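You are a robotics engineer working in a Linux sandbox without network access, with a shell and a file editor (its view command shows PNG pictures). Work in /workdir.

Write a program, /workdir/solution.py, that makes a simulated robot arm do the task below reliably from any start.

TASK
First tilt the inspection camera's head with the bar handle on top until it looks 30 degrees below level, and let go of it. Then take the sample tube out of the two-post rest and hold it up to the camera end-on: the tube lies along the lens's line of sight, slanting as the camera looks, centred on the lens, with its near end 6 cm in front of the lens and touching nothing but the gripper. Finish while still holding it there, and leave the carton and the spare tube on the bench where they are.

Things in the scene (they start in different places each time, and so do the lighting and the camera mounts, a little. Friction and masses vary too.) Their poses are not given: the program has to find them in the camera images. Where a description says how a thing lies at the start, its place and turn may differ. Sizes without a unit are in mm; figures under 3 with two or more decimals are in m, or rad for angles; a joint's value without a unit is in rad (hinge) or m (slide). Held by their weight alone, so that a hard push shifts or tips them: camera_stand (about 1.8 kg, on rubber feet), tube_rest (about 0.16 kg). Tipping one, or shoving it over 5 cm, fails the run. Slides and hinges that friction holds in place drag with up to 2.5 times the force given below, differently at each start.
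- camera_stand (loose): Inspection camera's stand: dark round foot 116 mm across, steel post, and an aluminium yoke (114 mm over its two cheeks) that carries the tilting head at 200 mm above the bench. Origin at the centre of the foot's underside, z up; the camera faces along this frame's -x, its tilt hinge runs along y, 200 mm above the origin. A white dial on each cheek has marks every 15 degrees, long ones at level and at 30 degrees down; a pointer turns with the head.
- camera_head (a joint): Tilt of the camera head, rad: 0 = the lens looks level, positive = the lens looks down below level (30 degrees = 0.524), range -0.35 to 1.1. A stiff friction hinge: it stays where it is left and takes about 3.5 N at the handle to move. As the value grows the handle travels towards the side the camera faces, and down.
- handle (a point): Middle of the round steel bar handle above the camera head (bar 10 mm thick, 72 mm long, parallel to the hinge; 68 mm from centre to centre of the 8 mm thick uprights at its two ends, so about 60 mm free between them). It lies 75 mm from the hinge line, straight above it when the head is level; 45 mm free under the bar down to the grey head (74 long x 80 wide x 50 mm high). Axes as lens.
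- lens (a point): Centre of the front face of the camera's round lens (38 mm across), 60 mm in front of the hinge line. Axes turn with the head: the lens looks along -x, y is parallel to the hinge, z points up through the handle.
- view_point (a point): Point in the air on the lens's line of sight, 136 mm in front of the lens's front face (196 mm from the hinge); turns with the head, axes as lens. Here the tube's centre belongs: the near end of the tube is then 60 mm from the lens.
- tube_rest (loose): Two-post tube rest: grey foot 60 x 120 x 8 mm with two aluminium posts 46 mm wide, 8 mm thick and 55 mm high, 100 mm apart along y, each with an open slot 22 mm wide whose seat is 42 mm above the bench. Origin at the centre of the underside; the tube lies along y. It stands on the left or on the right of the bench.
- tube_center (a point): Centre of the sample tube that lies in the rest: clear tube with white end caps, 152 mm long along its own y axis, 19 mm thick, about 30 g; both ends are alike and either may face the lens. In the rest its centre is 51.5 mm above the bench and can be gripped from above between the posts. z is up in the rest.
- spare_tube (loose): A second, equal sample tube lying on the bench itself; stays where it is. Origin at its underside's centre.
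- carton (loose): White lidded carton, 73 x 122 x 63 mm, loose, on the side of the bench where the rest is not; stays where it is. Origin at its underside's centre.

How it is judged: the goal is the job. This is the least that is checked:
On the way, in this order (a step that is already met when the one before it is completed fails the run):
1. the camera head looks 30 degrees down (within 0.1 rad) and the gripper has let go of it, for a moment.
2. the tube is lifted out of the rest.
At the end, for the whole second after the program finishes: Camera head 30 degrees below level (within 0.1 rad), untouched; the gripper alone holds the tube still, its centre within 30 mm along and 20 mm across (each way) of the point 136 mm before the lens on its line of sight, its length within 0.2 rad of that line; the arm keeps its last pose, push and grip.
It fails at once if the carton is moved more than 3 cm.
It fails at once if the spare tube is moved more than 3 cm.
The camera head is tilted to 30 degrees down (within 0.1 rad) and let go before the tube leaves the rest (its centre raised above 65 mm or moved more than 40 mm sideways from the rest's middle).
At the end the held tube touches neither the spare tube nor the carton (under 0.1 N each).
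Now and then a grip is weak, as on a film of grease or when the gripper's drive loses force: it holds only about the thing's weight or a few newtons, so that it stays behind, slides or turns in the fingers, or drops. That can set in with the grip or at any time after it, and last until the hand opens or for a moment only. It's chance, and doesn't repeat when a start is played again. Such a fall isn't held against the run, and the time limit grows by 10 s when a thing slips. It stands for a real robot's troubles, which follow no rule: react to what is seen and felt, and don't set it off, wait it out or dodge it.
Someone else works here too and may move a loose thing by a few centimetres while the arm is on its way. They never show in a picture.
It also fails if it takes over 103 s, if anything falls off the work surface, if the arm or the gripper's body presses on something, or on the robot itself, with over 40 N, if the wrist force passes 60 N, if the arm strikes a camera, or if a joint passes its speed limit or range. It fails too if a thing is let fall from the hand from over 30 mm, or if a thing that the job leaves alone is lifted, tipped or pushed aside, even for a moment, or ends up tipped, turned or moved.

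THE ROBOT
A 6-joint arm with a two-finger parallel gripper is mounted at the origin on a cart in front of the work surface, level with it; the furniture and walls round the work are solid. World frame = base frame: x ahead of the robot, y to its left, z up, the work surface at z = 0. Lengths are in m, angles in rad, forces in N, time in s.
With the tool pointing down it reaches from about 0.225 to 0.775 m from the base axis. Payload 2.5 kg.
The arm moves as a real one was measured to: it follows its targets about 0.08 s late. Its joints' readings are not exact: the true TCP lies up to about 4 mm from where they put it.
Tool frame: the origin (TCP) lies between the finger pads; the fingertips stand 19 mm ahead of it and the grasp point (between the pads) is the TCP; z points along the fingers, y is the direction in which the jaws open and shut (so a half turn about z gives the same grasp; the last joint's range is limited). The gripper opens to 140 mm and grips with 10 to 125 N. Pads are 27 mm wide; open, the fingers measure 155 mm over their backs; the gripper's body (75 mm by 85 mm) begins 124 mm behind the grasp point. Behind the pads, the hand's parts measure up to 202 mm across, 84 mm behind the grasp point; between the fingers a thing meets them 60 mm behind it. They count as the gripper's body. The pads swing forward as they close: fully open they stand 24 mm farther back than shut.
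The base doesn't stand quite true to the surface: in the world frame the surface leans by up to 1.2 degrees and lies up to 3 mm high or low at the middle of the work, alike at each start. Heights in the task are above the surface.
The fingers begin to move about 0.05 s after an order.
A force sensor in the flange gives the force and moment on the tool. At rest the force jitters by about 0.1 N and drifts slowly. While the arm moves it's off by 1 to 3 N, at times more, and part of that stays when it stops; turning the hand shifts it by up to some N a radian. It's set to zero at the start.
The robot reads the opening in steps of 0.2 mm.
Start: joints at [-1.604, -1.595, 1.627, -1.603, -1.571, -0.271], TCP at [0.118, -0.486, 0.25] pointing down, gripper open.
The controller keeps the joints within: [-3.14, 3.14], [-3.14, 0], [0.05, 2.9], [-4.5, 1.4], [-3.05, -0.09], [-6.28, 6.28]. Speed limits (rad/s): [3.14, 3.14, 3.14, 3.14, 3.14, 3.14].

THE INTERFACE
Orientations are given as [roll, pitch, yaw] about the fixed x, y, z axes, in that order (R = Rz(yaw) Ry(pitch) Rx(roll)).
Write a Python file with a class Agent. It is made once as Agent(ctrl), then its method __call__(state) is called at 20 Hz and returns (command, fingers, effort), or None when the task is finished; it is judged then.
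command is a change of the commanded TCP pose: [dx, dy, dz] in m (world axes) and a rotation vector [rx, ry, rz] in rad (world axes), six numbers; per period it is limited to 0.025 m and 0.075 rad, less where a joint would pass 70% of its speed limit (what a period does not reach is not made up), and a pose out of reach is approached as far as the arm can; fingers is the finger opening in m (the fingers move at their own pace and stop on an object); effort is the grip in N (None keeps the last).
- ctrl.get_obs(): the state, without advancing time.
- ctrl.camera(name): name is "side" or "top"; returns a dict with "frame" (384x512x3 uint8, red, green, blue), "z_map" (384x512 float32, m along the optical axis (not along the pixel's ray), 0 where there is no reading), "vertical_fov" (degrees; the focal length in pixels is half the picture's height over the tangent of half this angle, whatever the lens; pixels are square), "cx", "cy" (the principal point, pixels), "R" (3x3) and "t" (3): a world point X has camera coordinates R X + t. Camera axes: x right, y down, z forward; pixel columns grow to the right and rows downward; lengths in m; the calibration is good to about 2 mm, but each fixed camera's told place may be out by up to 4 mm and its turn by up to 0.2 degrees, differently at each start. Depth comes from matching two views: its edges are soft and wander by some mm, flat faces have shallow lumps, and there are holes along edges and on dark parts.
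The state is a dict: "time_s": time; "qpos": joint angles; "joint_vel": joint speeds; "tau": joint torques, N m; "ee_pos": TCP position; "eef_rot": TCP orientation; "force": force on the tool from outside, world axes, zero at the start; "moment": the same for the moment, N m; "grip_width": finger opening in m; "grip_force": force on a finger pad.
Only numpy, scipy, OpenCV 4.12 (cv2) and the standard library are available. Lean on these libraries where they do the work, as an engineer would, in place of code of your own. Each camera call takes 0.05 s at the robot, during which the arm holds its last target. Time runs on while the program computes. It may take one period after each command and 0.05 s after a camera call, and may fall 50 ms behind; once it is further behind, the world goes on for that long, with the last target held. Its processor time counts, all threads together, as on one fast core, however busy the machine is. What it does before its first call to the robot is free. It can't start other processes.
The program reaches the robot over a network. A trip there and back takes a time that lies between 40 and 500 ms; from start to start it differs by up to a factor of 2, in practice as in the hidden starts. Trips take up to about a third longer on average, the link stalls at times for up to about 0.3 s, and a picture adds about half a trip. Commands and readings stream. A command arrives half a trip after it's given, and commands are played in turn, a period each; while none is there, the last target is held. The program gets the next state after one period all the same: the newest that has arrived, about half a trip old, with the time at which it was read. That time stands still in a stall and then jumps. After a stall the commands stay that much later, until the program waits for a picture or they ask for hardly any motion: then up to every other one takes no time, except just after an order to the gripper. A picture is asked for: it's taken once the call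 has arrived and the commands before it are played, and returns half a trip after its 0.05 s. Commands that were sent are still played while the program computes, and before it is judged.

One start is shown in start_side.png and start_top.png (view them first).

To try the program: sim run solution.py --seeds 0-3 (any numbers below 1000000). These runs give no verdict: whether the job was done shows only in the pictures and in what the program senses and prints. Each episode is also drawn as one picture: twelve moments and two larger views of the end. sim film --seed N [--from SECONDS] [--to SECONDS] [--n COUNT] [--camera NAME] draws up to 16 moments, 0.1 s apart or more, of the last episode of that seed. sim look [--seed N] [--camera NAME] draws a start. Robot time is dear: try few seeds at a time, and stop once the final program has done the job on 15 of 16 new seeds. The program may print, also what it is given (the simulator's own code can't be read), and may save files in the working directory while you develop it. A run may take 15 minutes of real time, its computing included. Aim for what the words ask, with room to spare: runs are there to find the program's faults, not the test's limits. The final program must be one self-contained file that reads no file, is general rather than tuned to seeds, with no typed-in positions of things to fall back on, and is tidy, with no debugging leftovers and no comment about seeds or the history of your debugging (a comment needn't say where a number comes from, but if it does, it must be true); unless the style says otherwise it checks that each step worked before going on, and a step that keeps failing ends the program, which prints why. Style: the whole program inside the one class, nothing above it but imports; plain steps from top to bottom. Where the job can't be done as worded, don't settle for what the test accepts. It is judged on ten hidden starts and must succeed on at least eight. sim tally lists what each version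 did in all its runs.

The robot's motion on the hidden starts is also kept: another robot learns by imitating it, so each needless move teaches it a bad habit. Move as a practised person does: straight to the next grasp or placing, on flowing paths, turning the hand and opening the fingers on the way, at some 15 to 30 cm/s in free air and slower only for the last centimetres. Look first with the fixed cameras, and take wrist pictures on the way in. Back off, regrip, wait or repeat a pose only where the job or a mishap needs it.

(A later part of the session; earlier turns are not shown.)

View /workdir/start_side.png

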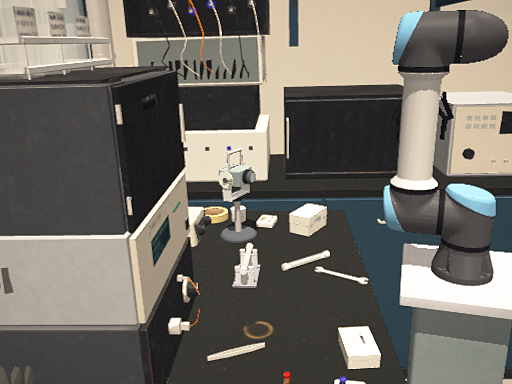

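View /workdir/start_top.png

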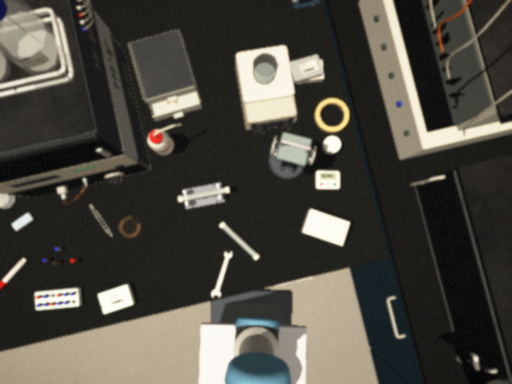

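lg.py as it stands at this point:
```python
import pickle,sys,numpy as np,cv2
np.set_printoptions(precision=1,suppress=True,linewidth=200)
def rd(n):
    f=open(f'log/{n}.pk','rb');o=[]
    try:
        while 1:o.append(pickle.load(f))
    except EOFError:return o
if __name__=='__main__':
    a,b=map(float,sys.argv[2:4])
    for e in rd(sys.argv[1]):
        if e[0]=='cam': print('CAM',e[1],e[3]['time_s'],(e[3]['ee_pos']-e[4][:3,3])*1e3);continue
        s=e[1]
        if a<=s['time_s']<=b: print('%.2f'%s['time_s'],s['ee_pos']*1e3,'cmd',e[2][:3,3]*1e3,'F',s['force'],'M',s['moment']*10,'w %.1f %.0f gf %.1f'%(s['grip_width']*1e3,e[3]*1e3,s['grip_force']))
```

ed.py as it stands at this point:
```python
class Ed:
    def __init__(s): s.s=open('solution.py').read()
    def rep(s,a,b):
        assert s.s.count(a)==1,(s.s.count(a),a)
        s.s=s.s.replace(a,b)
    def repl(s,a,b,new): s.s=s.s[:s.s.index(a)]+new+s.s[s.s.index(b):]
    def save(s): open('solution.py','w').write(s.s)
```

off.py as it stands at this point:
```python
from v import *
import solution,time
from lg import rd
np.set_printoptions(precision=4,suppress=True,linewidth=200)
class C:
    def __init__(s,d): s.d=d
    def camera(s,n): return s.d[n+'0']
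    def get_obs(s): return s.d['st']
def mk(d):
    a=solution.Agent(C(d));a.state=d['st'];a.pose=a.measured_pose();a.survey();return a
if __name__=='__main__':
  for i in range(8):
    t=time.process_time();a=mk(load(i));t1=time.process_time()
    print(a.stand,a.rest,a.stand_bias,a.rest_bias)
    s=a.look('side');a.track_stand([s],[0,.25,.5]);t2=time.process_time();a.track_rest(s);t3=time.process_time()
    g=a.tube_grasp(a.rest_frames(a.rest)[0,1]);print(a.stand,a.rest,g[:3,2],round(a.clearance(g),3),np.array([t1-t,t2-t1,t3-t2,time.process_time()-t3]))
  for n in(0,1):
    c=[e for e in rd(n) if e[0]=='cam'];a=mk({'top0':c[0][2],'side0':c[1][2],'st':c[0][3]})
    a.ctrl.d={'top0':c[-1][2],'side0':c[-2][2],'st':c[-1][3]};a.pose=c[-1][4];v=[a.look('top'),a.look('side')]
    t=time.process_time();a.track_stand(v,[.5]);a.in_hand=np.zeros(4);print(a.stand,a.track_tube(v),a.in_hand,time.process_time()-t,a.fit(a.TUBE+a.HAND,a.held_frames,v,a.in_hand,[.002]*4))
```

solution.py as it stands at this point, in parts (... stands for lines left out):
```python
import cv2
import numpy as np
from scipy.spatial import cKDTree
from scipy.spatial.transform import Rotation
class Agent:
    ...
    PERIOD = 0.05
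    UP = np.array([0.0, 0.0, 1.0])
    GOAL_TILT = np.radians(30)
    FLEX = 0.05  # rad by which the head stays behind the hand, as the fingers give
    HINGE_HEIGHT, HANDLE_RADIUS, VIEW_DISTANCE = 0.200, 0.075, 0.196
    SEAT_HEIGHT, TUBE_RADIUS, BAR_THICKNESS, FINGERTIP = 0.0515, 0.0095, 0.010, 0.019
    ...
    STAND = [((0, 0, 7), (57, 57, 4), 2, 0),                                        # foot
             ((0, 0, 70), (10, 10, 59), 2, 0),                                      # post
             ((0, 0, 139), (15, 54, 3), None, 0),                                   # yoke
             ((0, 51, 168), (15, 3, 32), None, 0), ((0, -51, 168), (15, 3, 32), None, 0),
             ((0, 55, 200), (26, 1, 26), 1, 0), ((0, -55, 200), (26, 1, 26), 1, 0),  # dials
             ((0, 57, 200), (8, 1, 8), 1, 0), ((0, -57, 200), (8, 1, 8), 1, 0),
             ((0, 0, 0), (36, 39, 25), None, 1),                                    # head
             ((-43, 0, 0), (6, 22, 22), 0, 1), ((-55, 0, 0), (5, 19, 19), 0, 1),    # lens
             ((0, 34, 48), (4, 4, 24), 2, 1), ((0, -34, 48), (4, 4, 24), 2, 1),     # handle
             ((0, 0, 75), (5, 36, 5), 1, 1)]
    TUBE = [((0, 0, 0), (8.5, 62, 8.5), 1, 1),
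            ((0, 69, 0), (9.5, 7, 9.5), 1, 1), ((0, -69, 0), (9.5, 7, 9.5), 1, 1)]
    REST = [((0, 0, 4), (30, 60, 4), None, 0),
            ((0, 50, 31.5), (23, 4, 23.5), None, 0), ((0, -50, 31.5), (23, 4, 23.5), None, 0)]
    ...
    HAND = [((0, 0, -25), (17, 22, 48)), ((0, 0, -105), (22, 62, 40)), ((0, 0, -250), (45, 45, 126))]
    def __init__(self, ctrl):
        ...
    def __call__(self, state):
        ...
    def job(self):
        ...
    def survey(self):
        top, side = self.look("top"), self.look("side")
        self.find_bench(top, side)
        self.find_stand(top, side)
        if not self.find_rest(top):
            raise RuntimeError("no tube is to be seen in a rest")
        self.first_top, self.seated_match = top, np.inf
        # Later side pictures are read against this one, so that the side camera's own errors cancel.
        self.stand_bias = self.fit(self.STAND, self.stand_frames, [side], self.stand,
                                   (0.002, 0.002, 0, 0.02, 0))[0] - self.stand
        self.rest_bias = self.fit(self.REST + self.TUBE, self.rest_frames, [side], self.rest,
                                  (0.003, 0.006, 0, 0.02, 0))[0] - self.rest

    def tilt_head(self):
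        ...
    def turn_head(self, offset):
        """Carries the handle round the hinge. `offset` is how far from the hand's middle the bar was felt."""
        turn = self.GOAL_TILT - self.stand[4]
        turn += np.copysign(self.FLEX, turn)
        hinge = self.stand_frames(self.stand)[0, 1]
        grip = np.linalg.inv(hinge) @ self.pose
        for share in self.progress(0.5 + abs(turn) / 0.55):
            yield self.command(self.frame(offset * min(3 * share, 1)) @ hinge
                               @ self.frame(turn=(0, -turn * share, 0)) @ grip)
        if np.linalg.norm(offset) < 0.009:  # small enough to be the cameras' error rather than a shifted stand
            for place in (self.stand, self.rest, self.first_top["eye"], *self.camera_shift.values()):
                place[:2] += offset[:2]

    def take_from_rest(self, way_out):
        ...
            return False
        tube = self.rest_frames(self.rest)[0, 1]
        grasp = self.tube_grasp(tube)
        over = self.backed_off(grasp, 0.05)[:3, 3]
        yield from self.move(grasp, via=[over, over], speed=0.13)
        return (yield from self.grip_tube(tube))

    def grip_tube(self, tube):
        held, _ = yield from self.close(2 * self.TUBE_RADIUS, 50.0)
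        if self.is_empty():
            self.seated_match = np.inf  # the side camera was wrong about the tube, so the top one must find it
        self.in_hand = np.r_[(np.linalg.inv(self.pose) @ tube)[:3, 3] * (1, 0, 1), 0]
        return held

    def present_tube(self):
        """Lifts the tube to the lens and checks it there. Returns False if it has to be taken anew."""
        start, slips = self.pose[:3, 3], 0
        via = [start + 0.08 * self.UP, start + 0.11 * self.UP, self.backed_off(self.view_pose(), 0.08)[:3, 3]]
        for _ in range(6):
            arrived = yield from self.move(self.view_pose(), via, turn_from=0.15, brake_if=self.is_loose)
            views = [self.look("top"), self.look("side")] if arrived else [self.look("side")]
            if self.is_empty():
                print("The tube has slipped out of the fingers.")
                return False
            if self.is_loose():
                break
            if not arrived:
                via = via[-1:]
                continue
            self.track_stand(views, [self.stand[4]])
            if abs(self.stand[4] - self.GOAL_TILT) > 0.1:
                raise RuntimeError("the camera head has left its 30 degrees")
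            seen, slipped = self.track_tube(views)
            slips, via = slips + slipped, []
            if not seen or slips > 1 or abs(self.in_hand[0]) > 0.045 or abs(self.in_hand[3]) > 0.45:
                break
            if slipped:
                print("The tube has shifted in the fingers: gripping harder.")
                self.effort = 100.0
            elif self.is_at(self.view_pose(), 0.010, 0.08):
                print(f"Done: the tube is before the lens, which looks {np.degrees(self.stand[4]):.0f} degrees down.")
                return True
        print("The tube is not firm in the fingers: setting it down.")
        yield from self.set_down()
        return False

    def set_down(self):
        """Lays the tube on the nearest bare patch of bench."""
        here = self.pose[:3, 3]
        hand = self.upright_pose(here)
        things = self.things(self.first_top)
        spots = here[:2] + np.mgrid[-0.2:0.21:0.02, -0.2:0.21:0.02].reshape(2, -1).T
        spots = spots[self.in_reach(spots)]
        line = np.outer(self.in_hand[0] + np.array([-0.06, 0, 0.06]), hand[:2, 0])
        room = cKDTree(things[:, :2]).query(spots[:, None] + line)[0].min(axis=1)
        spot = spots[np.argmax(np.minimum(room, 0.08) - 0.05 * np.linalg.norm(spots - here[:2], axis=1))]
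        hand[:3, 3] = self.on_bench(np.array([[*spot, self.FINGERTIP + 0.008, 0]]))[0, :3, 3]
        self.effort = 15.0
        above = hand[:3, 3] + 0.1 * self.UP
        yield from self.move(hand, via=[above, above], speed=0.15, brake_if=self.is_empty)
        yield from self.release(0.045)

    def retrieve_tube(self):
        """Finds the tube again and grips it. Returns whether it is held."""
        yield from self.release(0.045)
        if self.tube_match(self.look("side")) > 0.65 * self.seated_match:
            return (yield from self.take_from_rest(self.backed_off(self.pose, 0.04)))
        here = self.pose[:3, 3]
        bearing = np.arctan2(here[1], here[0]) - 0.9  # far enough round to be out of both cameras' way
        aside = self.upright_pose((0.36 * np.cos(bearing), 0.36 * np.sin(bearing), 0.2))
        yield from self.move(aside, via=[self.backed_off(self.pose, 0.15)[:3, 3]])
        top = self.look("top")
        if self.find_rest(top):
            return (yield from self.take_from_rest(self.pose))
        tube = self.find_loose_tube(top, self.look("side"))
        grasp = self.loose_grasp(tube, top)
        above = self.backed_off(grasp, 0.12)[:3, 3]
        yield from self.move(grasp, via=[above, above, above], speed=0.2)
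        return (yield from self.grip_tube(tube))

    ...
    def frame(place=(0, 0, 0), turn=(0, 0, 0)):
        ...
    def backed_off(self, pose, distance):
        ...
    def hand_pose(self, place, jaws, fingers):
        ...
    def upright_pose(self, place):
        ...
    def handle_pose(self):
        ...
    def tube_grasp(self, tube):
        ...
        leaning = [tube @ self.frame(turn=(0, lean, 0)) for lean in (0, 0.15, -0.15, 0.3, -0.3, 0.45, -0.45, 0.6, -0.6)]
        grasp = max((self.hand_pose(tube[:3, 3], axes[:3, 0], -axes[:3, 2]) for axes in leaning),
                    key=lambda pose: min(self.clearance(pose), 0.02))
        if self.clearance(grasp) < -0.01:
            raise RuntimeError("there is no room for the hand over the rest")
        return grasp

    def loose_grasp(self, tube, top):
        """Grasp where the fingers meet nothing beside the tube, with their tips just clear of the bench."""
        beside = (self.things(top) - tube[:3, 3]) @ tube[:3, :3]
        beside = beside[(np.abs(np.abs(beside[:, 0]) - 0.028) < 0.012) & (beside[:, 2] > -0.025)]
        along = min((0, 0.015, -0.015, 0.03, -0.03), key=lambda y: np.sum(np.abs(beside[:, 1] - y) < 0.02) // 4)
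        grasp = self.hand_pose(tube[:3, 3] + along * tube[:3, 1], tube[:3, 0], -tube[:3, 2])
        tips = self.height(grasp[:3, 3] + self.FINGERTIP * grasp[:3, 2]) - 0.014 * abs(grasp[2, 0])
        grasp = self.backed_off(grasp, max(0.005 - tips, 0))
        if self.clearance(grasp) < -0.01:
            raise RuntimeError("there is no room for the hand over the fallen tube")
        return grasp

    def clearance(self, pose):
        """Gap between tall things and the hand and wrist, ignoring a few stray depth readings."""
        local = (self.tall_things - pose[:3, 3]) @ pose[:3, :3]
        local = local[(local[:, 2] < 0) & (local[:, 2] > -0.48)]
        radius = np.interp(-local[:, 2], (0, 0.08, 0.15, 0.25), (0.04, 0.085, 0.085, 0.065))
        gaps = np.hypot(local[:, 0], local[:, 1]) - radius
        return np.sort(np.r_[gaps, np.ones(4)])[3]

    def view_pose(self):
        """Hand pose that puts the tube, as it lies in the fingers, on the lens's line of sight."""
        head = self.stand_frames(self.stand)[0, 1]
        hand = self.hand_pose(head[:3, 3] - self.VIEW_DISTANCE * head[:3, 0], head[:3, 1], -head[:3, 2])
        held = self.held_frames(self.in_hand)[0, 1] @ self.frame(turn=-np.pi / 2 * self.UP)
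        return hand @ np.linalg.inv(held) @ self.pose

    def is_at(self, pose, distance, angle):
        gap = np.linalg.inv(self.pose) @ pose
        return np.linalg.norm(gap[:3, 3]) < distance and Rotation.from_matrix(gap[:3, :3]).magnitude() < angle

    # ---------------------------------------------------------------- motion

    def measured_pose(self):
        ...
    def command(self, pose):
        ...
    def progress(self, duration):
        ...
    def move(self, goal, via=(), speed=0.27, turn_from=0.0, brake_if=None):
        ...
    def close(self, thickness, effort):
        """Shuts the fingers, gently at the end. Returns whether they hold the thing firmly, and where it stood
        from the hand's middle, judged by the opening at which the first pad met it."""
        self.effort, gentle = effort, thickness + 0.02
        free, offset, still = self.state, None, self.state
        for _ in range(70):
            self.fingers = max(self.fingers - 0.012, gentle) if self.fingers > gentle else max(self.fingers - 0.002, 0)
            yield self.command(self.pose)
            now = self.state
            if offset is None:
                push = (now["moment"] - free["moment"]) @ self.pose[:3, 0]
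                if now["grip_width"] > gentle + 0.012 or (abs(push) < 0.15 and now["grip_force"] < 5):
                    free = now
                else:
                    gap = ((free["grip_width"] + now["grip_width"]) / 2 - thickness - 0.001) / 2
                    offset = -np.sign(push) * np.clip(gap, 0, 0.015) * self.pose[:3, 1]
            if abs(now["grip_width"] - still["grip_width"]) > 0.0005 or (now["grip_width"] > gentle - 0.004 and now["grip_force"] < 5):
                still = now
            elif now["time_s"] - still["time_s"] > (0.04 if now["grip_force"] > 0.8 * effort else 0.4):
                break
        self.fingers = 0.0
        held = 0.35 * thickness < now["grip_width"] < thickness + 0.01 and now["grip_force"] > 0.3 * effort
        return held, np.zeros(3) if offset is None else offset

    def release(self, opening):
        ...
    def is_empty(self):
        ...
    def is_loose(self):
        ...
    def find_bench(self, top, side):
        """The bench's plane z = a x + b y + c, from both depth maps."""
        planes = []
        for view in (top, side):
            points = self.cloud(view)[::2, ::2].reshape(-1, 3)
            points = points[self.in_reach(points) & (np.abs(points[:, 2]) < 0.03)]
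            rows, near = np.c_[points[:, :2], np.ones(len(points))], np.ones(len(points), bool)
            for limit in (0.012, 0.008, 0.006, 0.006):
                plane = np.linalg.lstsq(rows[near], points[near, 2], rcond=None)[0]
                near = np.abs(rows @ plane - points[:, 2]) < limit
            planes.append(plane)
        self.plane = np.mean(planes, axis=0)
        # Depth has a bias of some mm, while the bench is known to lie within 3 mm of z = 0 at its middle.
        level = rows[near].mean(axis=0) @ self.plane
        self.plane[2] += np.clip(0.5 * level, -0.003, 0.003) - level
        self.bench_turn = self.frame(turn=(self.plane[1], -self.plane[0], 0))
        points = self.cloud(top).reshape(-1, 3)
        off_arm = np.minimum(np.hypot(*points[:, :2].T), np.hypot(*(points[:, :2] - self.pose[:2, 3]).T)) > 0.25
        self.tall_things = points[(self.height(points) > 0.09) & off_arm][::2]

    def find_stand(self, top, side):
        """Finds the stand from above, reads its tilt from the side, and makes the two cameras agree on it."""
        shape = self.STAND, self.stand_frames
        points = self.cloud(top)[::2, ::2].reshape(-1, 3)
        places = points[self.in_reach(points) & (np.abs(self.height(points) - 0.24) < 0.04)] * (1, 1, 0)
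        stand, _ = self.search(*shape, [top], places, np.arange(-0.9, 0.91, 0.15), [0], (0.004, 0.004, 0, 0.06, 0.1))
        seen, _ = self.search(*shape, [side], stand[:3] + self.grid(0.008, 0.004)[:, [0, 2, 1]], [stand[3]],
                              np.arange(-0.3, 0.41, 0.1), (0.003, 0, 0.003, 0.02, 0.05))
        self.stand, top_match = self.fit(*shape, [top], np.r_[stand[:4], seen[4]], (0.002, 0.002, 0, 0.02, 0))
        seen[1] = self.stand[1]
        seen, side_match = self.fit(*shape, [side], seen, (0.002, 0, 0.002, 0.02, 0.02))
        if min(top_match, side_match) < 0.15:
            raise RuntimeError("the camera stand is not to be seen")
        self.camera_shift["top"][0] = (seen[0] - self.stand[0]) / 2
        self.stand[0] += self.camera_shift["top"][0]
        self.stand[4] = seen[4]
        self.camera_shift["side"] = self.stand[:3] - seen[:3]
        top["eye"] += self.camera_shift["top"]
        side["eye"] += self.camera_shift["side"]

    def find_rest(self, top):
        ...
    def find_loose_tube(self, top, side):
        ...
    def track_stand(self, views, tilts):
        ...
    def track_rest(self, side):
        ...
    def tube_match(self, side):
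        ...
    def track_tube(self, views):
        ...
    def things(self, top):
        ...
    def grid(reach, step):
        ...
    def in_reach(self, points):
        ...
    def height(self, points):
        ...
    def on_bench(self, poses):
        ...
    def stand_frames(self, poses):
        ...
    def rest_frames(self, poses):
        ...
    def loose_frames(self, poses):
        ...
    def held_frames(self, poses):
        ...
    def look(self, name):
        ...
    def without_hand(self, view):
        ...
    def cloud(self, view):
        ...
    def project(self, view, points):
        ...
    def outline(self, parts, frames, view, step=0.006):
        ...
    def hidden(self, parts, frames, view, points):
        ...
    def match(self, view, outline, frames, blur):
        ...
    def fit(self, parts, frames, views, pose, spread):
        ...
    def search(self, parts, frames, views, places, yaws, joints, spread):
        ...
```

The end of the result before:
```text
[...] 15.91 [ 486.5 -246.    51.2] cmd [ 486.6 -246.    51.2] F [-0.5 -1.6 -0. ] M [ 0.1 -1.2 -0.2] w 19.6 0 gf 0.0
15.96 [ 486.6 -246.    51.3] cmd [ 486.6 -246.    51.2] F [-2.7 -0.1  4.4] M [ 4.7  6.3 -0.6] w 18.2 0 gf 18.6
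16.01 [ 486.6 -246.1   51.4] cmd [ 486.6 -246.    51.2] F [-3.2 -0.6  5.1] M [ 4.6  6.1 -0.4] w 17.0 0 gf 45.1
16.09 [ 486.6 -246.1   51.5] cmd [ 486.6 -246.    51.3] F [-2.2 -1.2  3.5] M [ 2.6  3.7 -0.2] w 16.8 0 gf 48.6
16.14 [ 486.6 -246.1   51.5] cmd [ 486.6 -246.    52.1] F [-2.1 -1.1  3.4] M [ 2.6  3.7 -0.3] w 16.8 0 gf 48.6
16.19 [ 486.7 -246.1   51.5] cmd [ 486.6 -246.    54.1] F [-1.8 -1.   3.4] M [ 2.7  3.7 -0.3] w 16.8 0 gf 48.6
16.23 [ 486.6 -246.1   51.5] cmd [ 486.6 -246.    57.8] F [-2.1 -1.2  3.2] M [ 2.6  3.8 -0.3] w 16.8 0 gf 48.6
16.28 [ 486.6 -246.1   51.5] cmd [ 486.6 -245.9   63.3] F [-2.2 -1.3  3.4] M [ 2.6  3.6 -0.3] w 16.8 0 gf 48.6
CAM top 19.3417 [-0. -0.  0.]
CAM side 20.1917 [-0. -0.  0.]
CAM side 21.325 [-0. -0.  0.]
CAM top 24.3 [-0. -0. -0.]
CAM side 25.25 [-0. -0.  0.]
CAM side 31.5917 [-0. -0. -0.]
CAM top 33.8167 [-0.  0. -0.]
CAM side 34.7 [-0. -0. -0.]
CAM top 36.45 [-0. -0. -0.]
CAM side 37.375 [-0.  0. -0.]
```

```bash
cd /workdir; python3 lg.py 15 30 31.7 | grep -v CAM| cut -c1-140 | awk 'NR%2'; python3 - <<'E'
from ed import *
e=Ed()
e.repl("    def loose_grasp","    def clearance",'''    def loose_grasp(self, tube, top):
        """The most central, upright grasp that leaves room for hand and fingers, with the tips just off the bench."""
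        beside = (self.things(top) - tube[:3, 3]) @ tube[:3, :3]
        beside = beside[(np.abs(np.abs(beside[:, 0]) - 0.028) < 0.012) & (beside[:, 2] > -0.025), 1]
        options = []
        for along in (0, 0.015, -0.015, 0.03, -0.03, 0.045, -0.045):
            for slant in (0, 0.3, -0.3, 0.55, -0.55):
                axes = tube @ self.frame((0, along, 0), (slant, 0, 0))
                grasp = self.hand_pose(axes[:3, 3], axes[:3, 0], -axes[:3, 2])
                tips = self.height(grasp[:3, 3] + self.FINGERTIP * grasp[:3, 2]) - 0.014 * abs(grasp[2, 0])
                grasp = self.backed_off(grasp, max(0.005 - tips, 0) / -grasp[2, 2])
                crowding = np.sum(np.abs(beside - along) < 0.02) // 4
                cost = 1000 * max(0.005 - self.clearance(grasp), 0) + 2 * crowding + 10 * abs(slant) + 30 * abs(along)
                options.append((cost, grasp))
        grasp = min(options, key=lambda option: option[0])[1]
        if self.clearance(grasp) < -0.01:
            raise RuntimeError("there is no room for the hand over the fallen tube")
        return grasp

''')
e.rep('''        self.in_hand = np.r_[(np.linalg.inv(self.pose) @ tube)[:3, 3] * (1, 0, 1), 0]
''','''        local = np.linalg.inv(self.pose) @ tube
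        turn = -np.arctan(local[2, 1] / local[0, 1])
        self.in_hand = np.array([local[0, 3] / np.cos(turn), 0, local[2, 3] + local[0, 3] * np.tan(turn), turn])
''')
e.rep('''        for _ in range(6):
            arrived''','''        for _ in range(6):
            if self.is_awkward():
                break
            arrived''')
e.rep("if not seen or slips > 1 or abs(self.in_hand[0]) > 0.045 or abs(self.in_hand[3]) > 0.45:","if not seen or slips > 1:")
e.rep('"The tube is not firm in the fingers: setting it down."','"The tube does not sit well in the fingers: setting it down."')
e.rep('''    def is_at(self''','''    def is_awkward(self):
        """Whether the tube sits so far askew that the hand would hide it, or the wrist fold up against the arm."""
        wrist = self.backed_off(self.view_pose(), 0.325)
        return abs(self.in_hand[0]) > 0.04 or abs(self.in_hand[3]) > 0.25 or np.hypot(*wrist[:2, 3]) < 0.19

    def is_at(self''')
e.repl("    def set_down","    def retrieve_tube",'''    def set_down(self):
        """Lays the tube on the nearest bare patch of bench that leaves room to grip it again."""
        here = self.pose[:3, 3]
        upright = self.upright_pose(here)
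        things = np.r_[self.things(self.first_top), self.tall_things]
        spots = here[:2] + self.grid(0.24, 0.02)[:, :2]
        spots = spots[self.in_reach(spots) & (np.hypot(*spots.T) > 0.35) & (np.hypot(*(spots - self.stand[:2]).T) > 0.2)]
        line = np.outer(self.in_hand[0] + np.array([-0.06, 0, 0.06]), upright[:2, 0])
        room = cKDTree(things[:, :2]).query(spots[:, None] + line)[0].min(axis=1)
        spot = spots[np.argmax(np.minimum(room, 0.08) - 0.05 * np.linalg.norm(spots - here[:2], axis=1))]
        hand = upright @ self.frame(turn=(0, -np.clip(self.in_hand[3], -0.55, 0.55), 0))
        hand[:3, 3] = self.on_bench(np.array([[*spot, self.FINGERTIP + 0.01, 0]]))[0, :3, 3]
        above = hand[:3, 3] + 0.11 * self.UP
        lifted = self.backed_off(self.pose, max(0.16 - self.height(here), 0))[:3, 3]
        yield from self.move(hand, via=[lifted, lifted, above, above], speed=0.18, brake_if=self.is_empty)

''')
e.rep('''        tube = self.find_loose_tube(top, self.look("side"))
''','''        side = self.look("side")
        self.track_stand([top, side], [self.stand[4]])
        self.find_tall_things(top)
        tube = self.find_loose_tube(top, side)
''')
e.repl('''        points = self.cloud(top).reshape(-1, 3)
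        off_arm''',"    def find_stand",'''
    def find_tall_things(self, top):
        """Points of what the hand could run into, leaving out the arm itself."""
        points, hand = self.cloud(top).reshape(-1, 3), self.pose[:2, 3]
        points = points[self.height(points) > 0.09][::2]
        on_arm = np.outer(np.clip(points[:, :2] @ hand / (hand @ hand), 0, 1), hand)
        self.tall_things = points[np.linalg.norm(points[:, :2] - on_arm, axis=1) > 0.21]

''')
e.rep("        self.find_stand(top, side)\n","        self.find_stand(top, side)\n        self.find_tall_things(top)\n")
e.rep("effort, thickness + 0.02\n","effort, thickness + 0.024\n")
e.rep("np.linalg.norm(offset) < 0.009:  # small enough to be the cameras' error rather than a shifted stand","np.linalg.norm(offset) < 0.012:  # not a shifted stand but an error of calibration, most of which holds everywhere")
e.rep("place[:2] += offset[:2]","place[:2] += 0.7 * offset[:2]")
e.rep("< 0.055:","< 0.05:")
e.save()
E
cat > off3.py <<'E'
from off import *
for n in range(8,18):
    L=rd(n);c=[e for e in L if e[0]=='cam'];a=mk({'top0':c[0][2],'side0':c[1][2],'st':c[0][3]})
    def at(e): a.ctrl.d={e[1]+'0':e[2],'st':e[3]};a.pose=e[4];return a.look(e[1])
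    o=[]
    for v in([c[3]],[c[-1]],[c[-2]],c[-2:]):
        a.track_stand([at(e) for e in v],[.52]);o.append(a.stand[[3,4]])
    print(n,np.array(o).T.round(3).tolist(),'q3max',max(e[1]['qpos'][2] for e in L if e[0]=='st'))
E
python3 off3.py; cat solution.py wrap.txt > dbg.py; cat >> dbg.py <<'E'
B2 = Agent
class Agent(B2):
    k = None
    def present_tube(s):
        if s.k is None: s.k = 0
        return (yield from super().present_tube())
    def command(s, pose):
        c, f, e = super().command(pose)
        if s.k is not None:
            s.k += 1
            if 22 <= s.k < 26: f = 0.035
        return c, f, e
E
sim run dbg.py --seeds 7-8
```

```text
30.01 [481.3  57.6  26.8] cmd [481.3  57.6  26.8] F [-5.  -3.1  0. ] M [-1.3 -0.3 -0.9] w 19.3 0 gf 1.1
30.12 [481.4  57.6  26.9] cmd [481.3  57.6  26.8] F [-6.3 -2.6  3.5] M [ 0.2  4.9 -1.1] w 16.8 0 gf 48.4
30.23 [481.4  57.6  27. ] cmd [481.3  57.6  27.9] F [-5.8 -2.7  3.3] M [ 0.   4.2 -1.1] w 16.8 0 gf 48.6
30.32 [481.4  57.6  26.9] cmd [481.3  57.6  35.1] F [-4.5 -2.6 -0.7] M [ 0.2 -0.5 -0.9] w 17.9 0 gf 21.2
30.40 [481.3  57.6  26.8] cmd [481.3  57.6  46.4] F [-4.8 -2.7 -0.4] M [ 0.  -0.7 -0.8] w 18.6 0 gf 2.8
30.40 [481.3  57.6  26.8] cmd [481.2  57.5  53.3] F [-4.8 -2.7 -0.4] M [ 0.  -0.7 -0.8] w 18.6 0 gf 2.8
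30.49 [481.3  57.6  26.8] cmd [481.2  57.4  55.7] F [-4.7 -2.6 -0.5] M [ 0.2 -0.7 -0.8] w 18.6 0 gf 2.4
31.59 [481.1  57.4  55.7] cmd [480.9  57.1  56.4] F [-5.4 -2.5 -0.8] M [ 0.2 -0.6 -1. ] w 16.6 0 gf 55.6
31.65 [481.1  57.4  55.7] cmd [479.5  54.9  61. ] F [-5.4 -2.4 -0.6] M [ 0.1 -0.5 -1. ] w 16.6 0 gf 55.6
8 [[-0.259, -0.251, -0.297, -0.252], [0.497, 0.524, 0.536, 0.516]] q3max 2.4559800000000003
9 [[-0.251, -0.252, -0.272, -0.252], [0.54, 0.532, 0.533, 0.531]] q3max 2.420316
10 [[-0.118, -0.125, -0.142, -0.118], [0.505, 0.497, 0.507, 0.494]] q3max 2.317236
11 [[0.07, 0.079, 0.068, 0.072], [0.481, 0.474, 0.485, 0.476]] q3max 2.3877960000000003
12 [[-0.072, -0.071, -0.078, -0.07], [0.536, 0.537, 0.539, 0.531]] q3max 2.5575
13 [[-0.123, -0.125, -0.165, -0.116], [0.526, 0.507, 0.519, 0.505]] q3max 2.500836
14 [[-0.172, -0.174, -0.194, -0.172], [0.522, 0.516, 0.537, 0.527]] q3max 2.438124
15 [[0.159, 0.148, 0.158, 0.175], [0.521, 0.503, 0.487, 0.483]] q3max 2.526936
16 [[0.164, 0.163, 0.147, 0.161], [0.542, 0.545, 0.534, 0.527]] q3max 2.490504
17 [[-0.212, -0.213, -0.25, -0.217], [0.547, 0.557, 0.569, 0.555]] q3max 2.54622
seed 7: ran (42.8 s, 2.34 s of it while the program computed)
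  peaks (forces smoothed over 0.04 s; joint_speed as a share of its limit): {'wrist_N': 6.09, 'joint_speed': 0.43}
  printed:
    log 19
    t=5.7 stand [-0.0009  0.0011 -0.     -0.0121 -0.013 ] [ 0.638  0.083 -0.    -0.172 -0.063]
    t=7.2 close True [-0.0031  0.0005 -0.    ] 0.00644 59
    t=9.7 stand [ 0.0003 -0.001   0.      0.0004  0.5839] [ 0.636  0.083 -0.    -0.171  0.521]
    t=12.7 rest True [-0.0005  0.0015 -0.     -0.0025 -0.    ] [ 0.45  -0.152  0.     0.638  0.001]
    t=14.9 close True [-0. -0.  0.] 0.01679 49
    The tube has slipped out of the fingers.
    t=21.4 stand [-0.0002  0.0004  0.     -0.0006  0.006 ] [ 0.636  0.083 -0.    -0.172  0.527]
    loose [0.5522 0.1155 0.0094] [ 0.45  0.89 -0.01]
    t=26.0 close True [-0.  0. -0.] 0.01541 49
    The tube does not sit well in the fingers: setting it down.
    t=32.8 stand [ 0.0001 -0.0002 -0.      0.0004  0.0014] [ 0.636  0.083 -0.    -0.172  0.528]
    loose [0.3521 0.2748 0.0084] [ 0.43  0.9  -0.01]
    t=37.6 close True [-0.  0. -0.] 0.01564 49
    t=41.1 stand [-0.      0.      0.      0.0008 -0.0026] [ 0.636  0.083 -0.    -0.171  0.525]
    t=41.1 tube (True, False) [0.     0.     0.0146 0.    ] [ 0.0014 -0.0025  0.0132 -0.0109] [-0.0013 -0.0025 -0.0015]
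    Done: the tube is before the lens, which looks 30 degrees down.
seed 8: ran (34.79 s, 1.44 s of it while the program computed)
  peaks (forces smoothed over 0.04 s; joint_speed as a share of its limit): {'wrist_N': 6.4, 'joint_speed': 0.44}; upsets: ['camera_stand was moved 16 mm at 19.1 s']
  printed:
    log 18
    t=6.7 stand [ 0.0001 -0.0004 -0.     -0.003   0.0014] [ 0.646  0.085 -0.     0.16   0.141]
    t=8.6 close True [-0.0005 -0.0001 -0.0001] 0.00621 59
    t=11.0 stand [ 0.0008 -0.001  -0.      0.0031  0.4023] [ 0.647  0.084 -0.     0.163  0.544]
    t=14.1 rest True [ 0.0004  0.0001 -0.     -0.0056  0.    ] [ 0.373  0.239 -0.    -0.524 -0.001]
    t=16.6 close True [-0.  0. -0.] 0.016560000000000002 49
    The tube has slipped out of the fingers.
    t=24.8 stand [ 0.0086  0.0134  0.     -0.0005 -0.0158] [ 0.655  0.097 -0.     0.163  0.528]
    loose [0.4407 0.1166 0.0101] [ 0.94  0.35 -0.  ]
    t=29.8 close True [-0.  0. -0.] 0.01564 49
    t=33.1 stand [-0.0001 -0.      0.     -0.003  -0.001 ] [ 0.655  0.097 -0.     0.16   0.527]
    t=33.1 tube (True, False) [ 0.      0.      0.0146 -0.    ] [-0.003   0.0008  0.0125  0.0008] [-0.0017 -0.0005 -0.0031]
    Done: the tube is before the lens, which looks 30 degrees down.
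seed 7 drawn, picture: /workdir/pics/film_28_7.png
seed 8 drawn, picture: /workdir/pics/film_28_8.png
2 run
```

```bash
cd /workdir; python3 - <<'E'
from ed import *
e=Ed()
e.repl("    def grip_tube","    def set_down",'''    def grip_tube(self, tube):
        """Shuts the fingers on the tube, a second time if the grip is weak. Returns whether it is held."""
        local = np.linalg.inv(self.pose) @ tube
        turn = -np.arctan(local[2, 1] / local[0, 1])
        self.in_hand = np.array([local[0, 3] / np.cos(turn), 0, local[2, 3] + local[0, 3] * np.tan(turn), turn])
        held, _ = yield from self.close(2 * self.TUBE_RADIUS, 50.0)
        if self.is_empty():
            self.seated_match = np.inf  # the side camera is not to be trusted on the tube's place
            return False
        return held or (yield from self.regrip())

    def regrip(self):
        print("The grip is weak: gripping again.")
        self.fingers = 0.05
        for _ in range(30):
            yield self.command(self.pose)
            if self.state["grip_width"] > 0.045:
                break
        held, _ = yield from self.close(2 * self.TUBE_RADIUS, 50.0)
        return held

    def present_tube(self):
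        """Lifts the tube to the lens and checks it there. Returns False if it has to be taken anew."""
        taken, slips, arrived = self.pose, 0, False
        for _ in range(6):
            if self.is_awkward():
                break
            here, goal = self.pose[:3, 3], self.view_pose()
            lift = max(0.16 - self.height(here), 0) * self.UP
            via = [] if arrived else [here + 0.75 * lift, here + lift, self.backed_off(goal, 0.08)[:3, 3]]
            arrived = yield from self.move(goal, via, turn_from=0.15, brake_if=self.is_loose)
            views = [self.look("top"), self.look("side")] if arrived else [self.look("side")]
            if self.is_empty():
                print("The tube has slipped out of the fingers.")
                return False
            if self.is_loose():
                if arrived or np.linalg.norm(self.pose[:2, 3] - taken[:2, 3]) > 0.03:
                    break
                yield from self.move(taken, via=[np.r_[taken[:2, 3], self.pose[2, 3]]] * 2, speed=0.1)
                if not (yield from self.regrip()):
                    return False
            if not arrived:
                continue
            self.track_stand(views, [self.stand[4]])
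            if abs(self.stand[4] - self.GOAL_TILT) > 0.1:
                raise RuntimeError("the camera head has left its 30 degrees")
            seen, slipped = self.track_tube(views)
            slips += slipped
            if not seen or slips > 1:
                break
            if slipped:
                print("The tube has shifted in the fingers: gripping harder.")
                self.effort = 100.0
            elif self.is_at(self.view_pose(), 0.010, 0.08):
                print(f"Done: the tube is before the lens, which looks {np.degrees(self.stand[4]):.0f} degrees down.")
                return True
        print("The tube does not sit well in the fingers: setting it down.")
        yield from self.set_down()
        return False

''')
e.rep('''        yield from self.move(hand, via=[lifted''','''        self.effort = 25.0  # lets a tube that hangs askew turn flat on the bench
        yield from self.move(hand, via=[lifted''')
e.save()
E
cat > off4.py <<'E'
from off import *
r=np.random.default_rng(1)
for n in range(8,20):
    L=rd(n);c=[e for e in L if e[0]=='cam'];a=mk({'top0':c[0][2],'side0':c[1][2],'st':c[0][3]})
    def at(e): a.ctrl.d={e[1]+'0':e[2],'st':e[3]};a.pose=e[4];return a.look(e[1])
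    def sh():
        t=r.uniform(0,6.28);return np.array([.05*np.cos(t),.05*np.sin(t),0,r.uniform(-.3,.3),0])
    v=at(c[2]);a.track_stand([v],[a.stand[4]]);s0=a.stand.copy();E=[]
    for k in range(5): a.stand=s0+sh();a.track_stand([v],[s0[4]]);E.append(abs(a.stand-s0))
    E2=[]
    for k in range(2): a.stand=s0.copy();a.track_stand([v],np.linspace(s0[4],.524,3));E.append(abs(a.stand-s0))
    v=at(c[4]);a.track_rest(v);s0=a.rest.copy()
    for k in range(6): a.rest=s0+sh();ok=a.track_rest(v);E2.append(abs(a.rest-s0))
    print(n,np.max(E,0),np.max(E2,0))
E
python3 off4.py; cat solution.py wrap.txt > dbg.py; cat >> dbg.py <<'E'
B2 = Agent
class Agent(B2):
    k = None
    def present_tube(s):
        if s.k is None: s.k = 0
        return (yield from super().present_tube())
    def regrip(s):
        s.k = 999
        return (yield from super().regrip())
    def command(s, pose):
        c, f, e = super().command(pose)
        if s.k is not None: s.k += 1
        return c, f, e
    def is_loose(s):
        return super().is_loose() or 6 <= s.k < 999
E
sim run dbg.py --seeds 11-11
```

```text
8 [0.     0.0002 0.     0.0017 0.0016] [0.     0.0001 0.     0.0004 0.    ]
9 [0.0001 0.0001 0.     0.0018 0.0012] [0.     0.0001 0.     0.0009 0.    ]
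10 [0.0003 0.0006 0.     0.0016 0.0011] [0.     0.0001 0.     0.0007 0.    ]
11 [0.0001 0.0001 0.     0.0009 0.0009] [0.     0.0001 0.     0.0007 0.    ]
12 [0.0001 0.0001 0.     0.0013 0.0009] [0.     0.     0.     0.0008 0.    ]
13 [0.0001 0.0003 0.     0.0013 0.0015] [0.0001 0.0001 0.     0.0009 0.    ]
14 [0.     0.     0.     0.0014 0.0022] [0.     0.0001 0.     0.0008 0.    ]
15 [0.0002 0.0004 0.     0.0013 0.0014] [0.0001 0.0002 0.     0.0002 0.    ]
16 [0.0001 0.0001 0.     0.0013 0.0017] [0.0001 0.0002 0.     0.0017 0.    ]
17 [0.     0.0001 0.     0.0008 0.0007] [0.    0.    0.    0.001 0.   ]
18 [0.0001 0.0001 0.     0.0012 0.0027] [0.0002 0.0001 0.     0.0036 0.    ]
19 [0.0001 0.0001 0.     0.0017 0.0015] [0.     0.0001 0.     0.0006 0.    ]
seed 11: ran (28.61 s, 0.58 s of it while the program computed)
  peaks (forces smoothed over 0.04 s; joint_speed as a share of its limit): {'wrist_N': 5.84, 'joint_speed': 0.38}
  printed:
    log 20
    t=6.2 stand [ 0.0004 -0.0002  0.      0.0085  0.0058] [ 0.602  0.069  0.    -0.285 -0.092]
    t=8.1 close True [-0.002   0.0006  0.    ] 0.00644 59
    t=11.2 stand [ 0.0003  0.0005 -0.     -0.0122  0.5972] [ 0.601  0.07   0.    -0.297  0.505]
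    t=14.5 rest True [-0.0001  0.0001 -0.     -0.001  -0.    ] [0.431 0.307 0.    1.01  0.003]
    t=17.0 close True [-0.     -0.0001  0.    ] 0.01679 49
    The grip is weak: gripping again.
    t=22.0 close True [-0. -0.  0.] 0.01679 49
    t=26.9 stand [-0.0001  0.0001  0.      0.006   0.0053] [ 0.601  0.07   0.    -0.291  0.51 ]
    t=26.9 tube (True, False) [-0.  0.  0.  0.] [ 0.0035 -0.0027  0.0031 -0.0301] [-0.0051 -0.0023  0.    ]
    Done: the tube is before the lens, which looks 29 degrees down.
seed 11 drawn, picture: /workdir/pics/film_29_11.png
1 run
```

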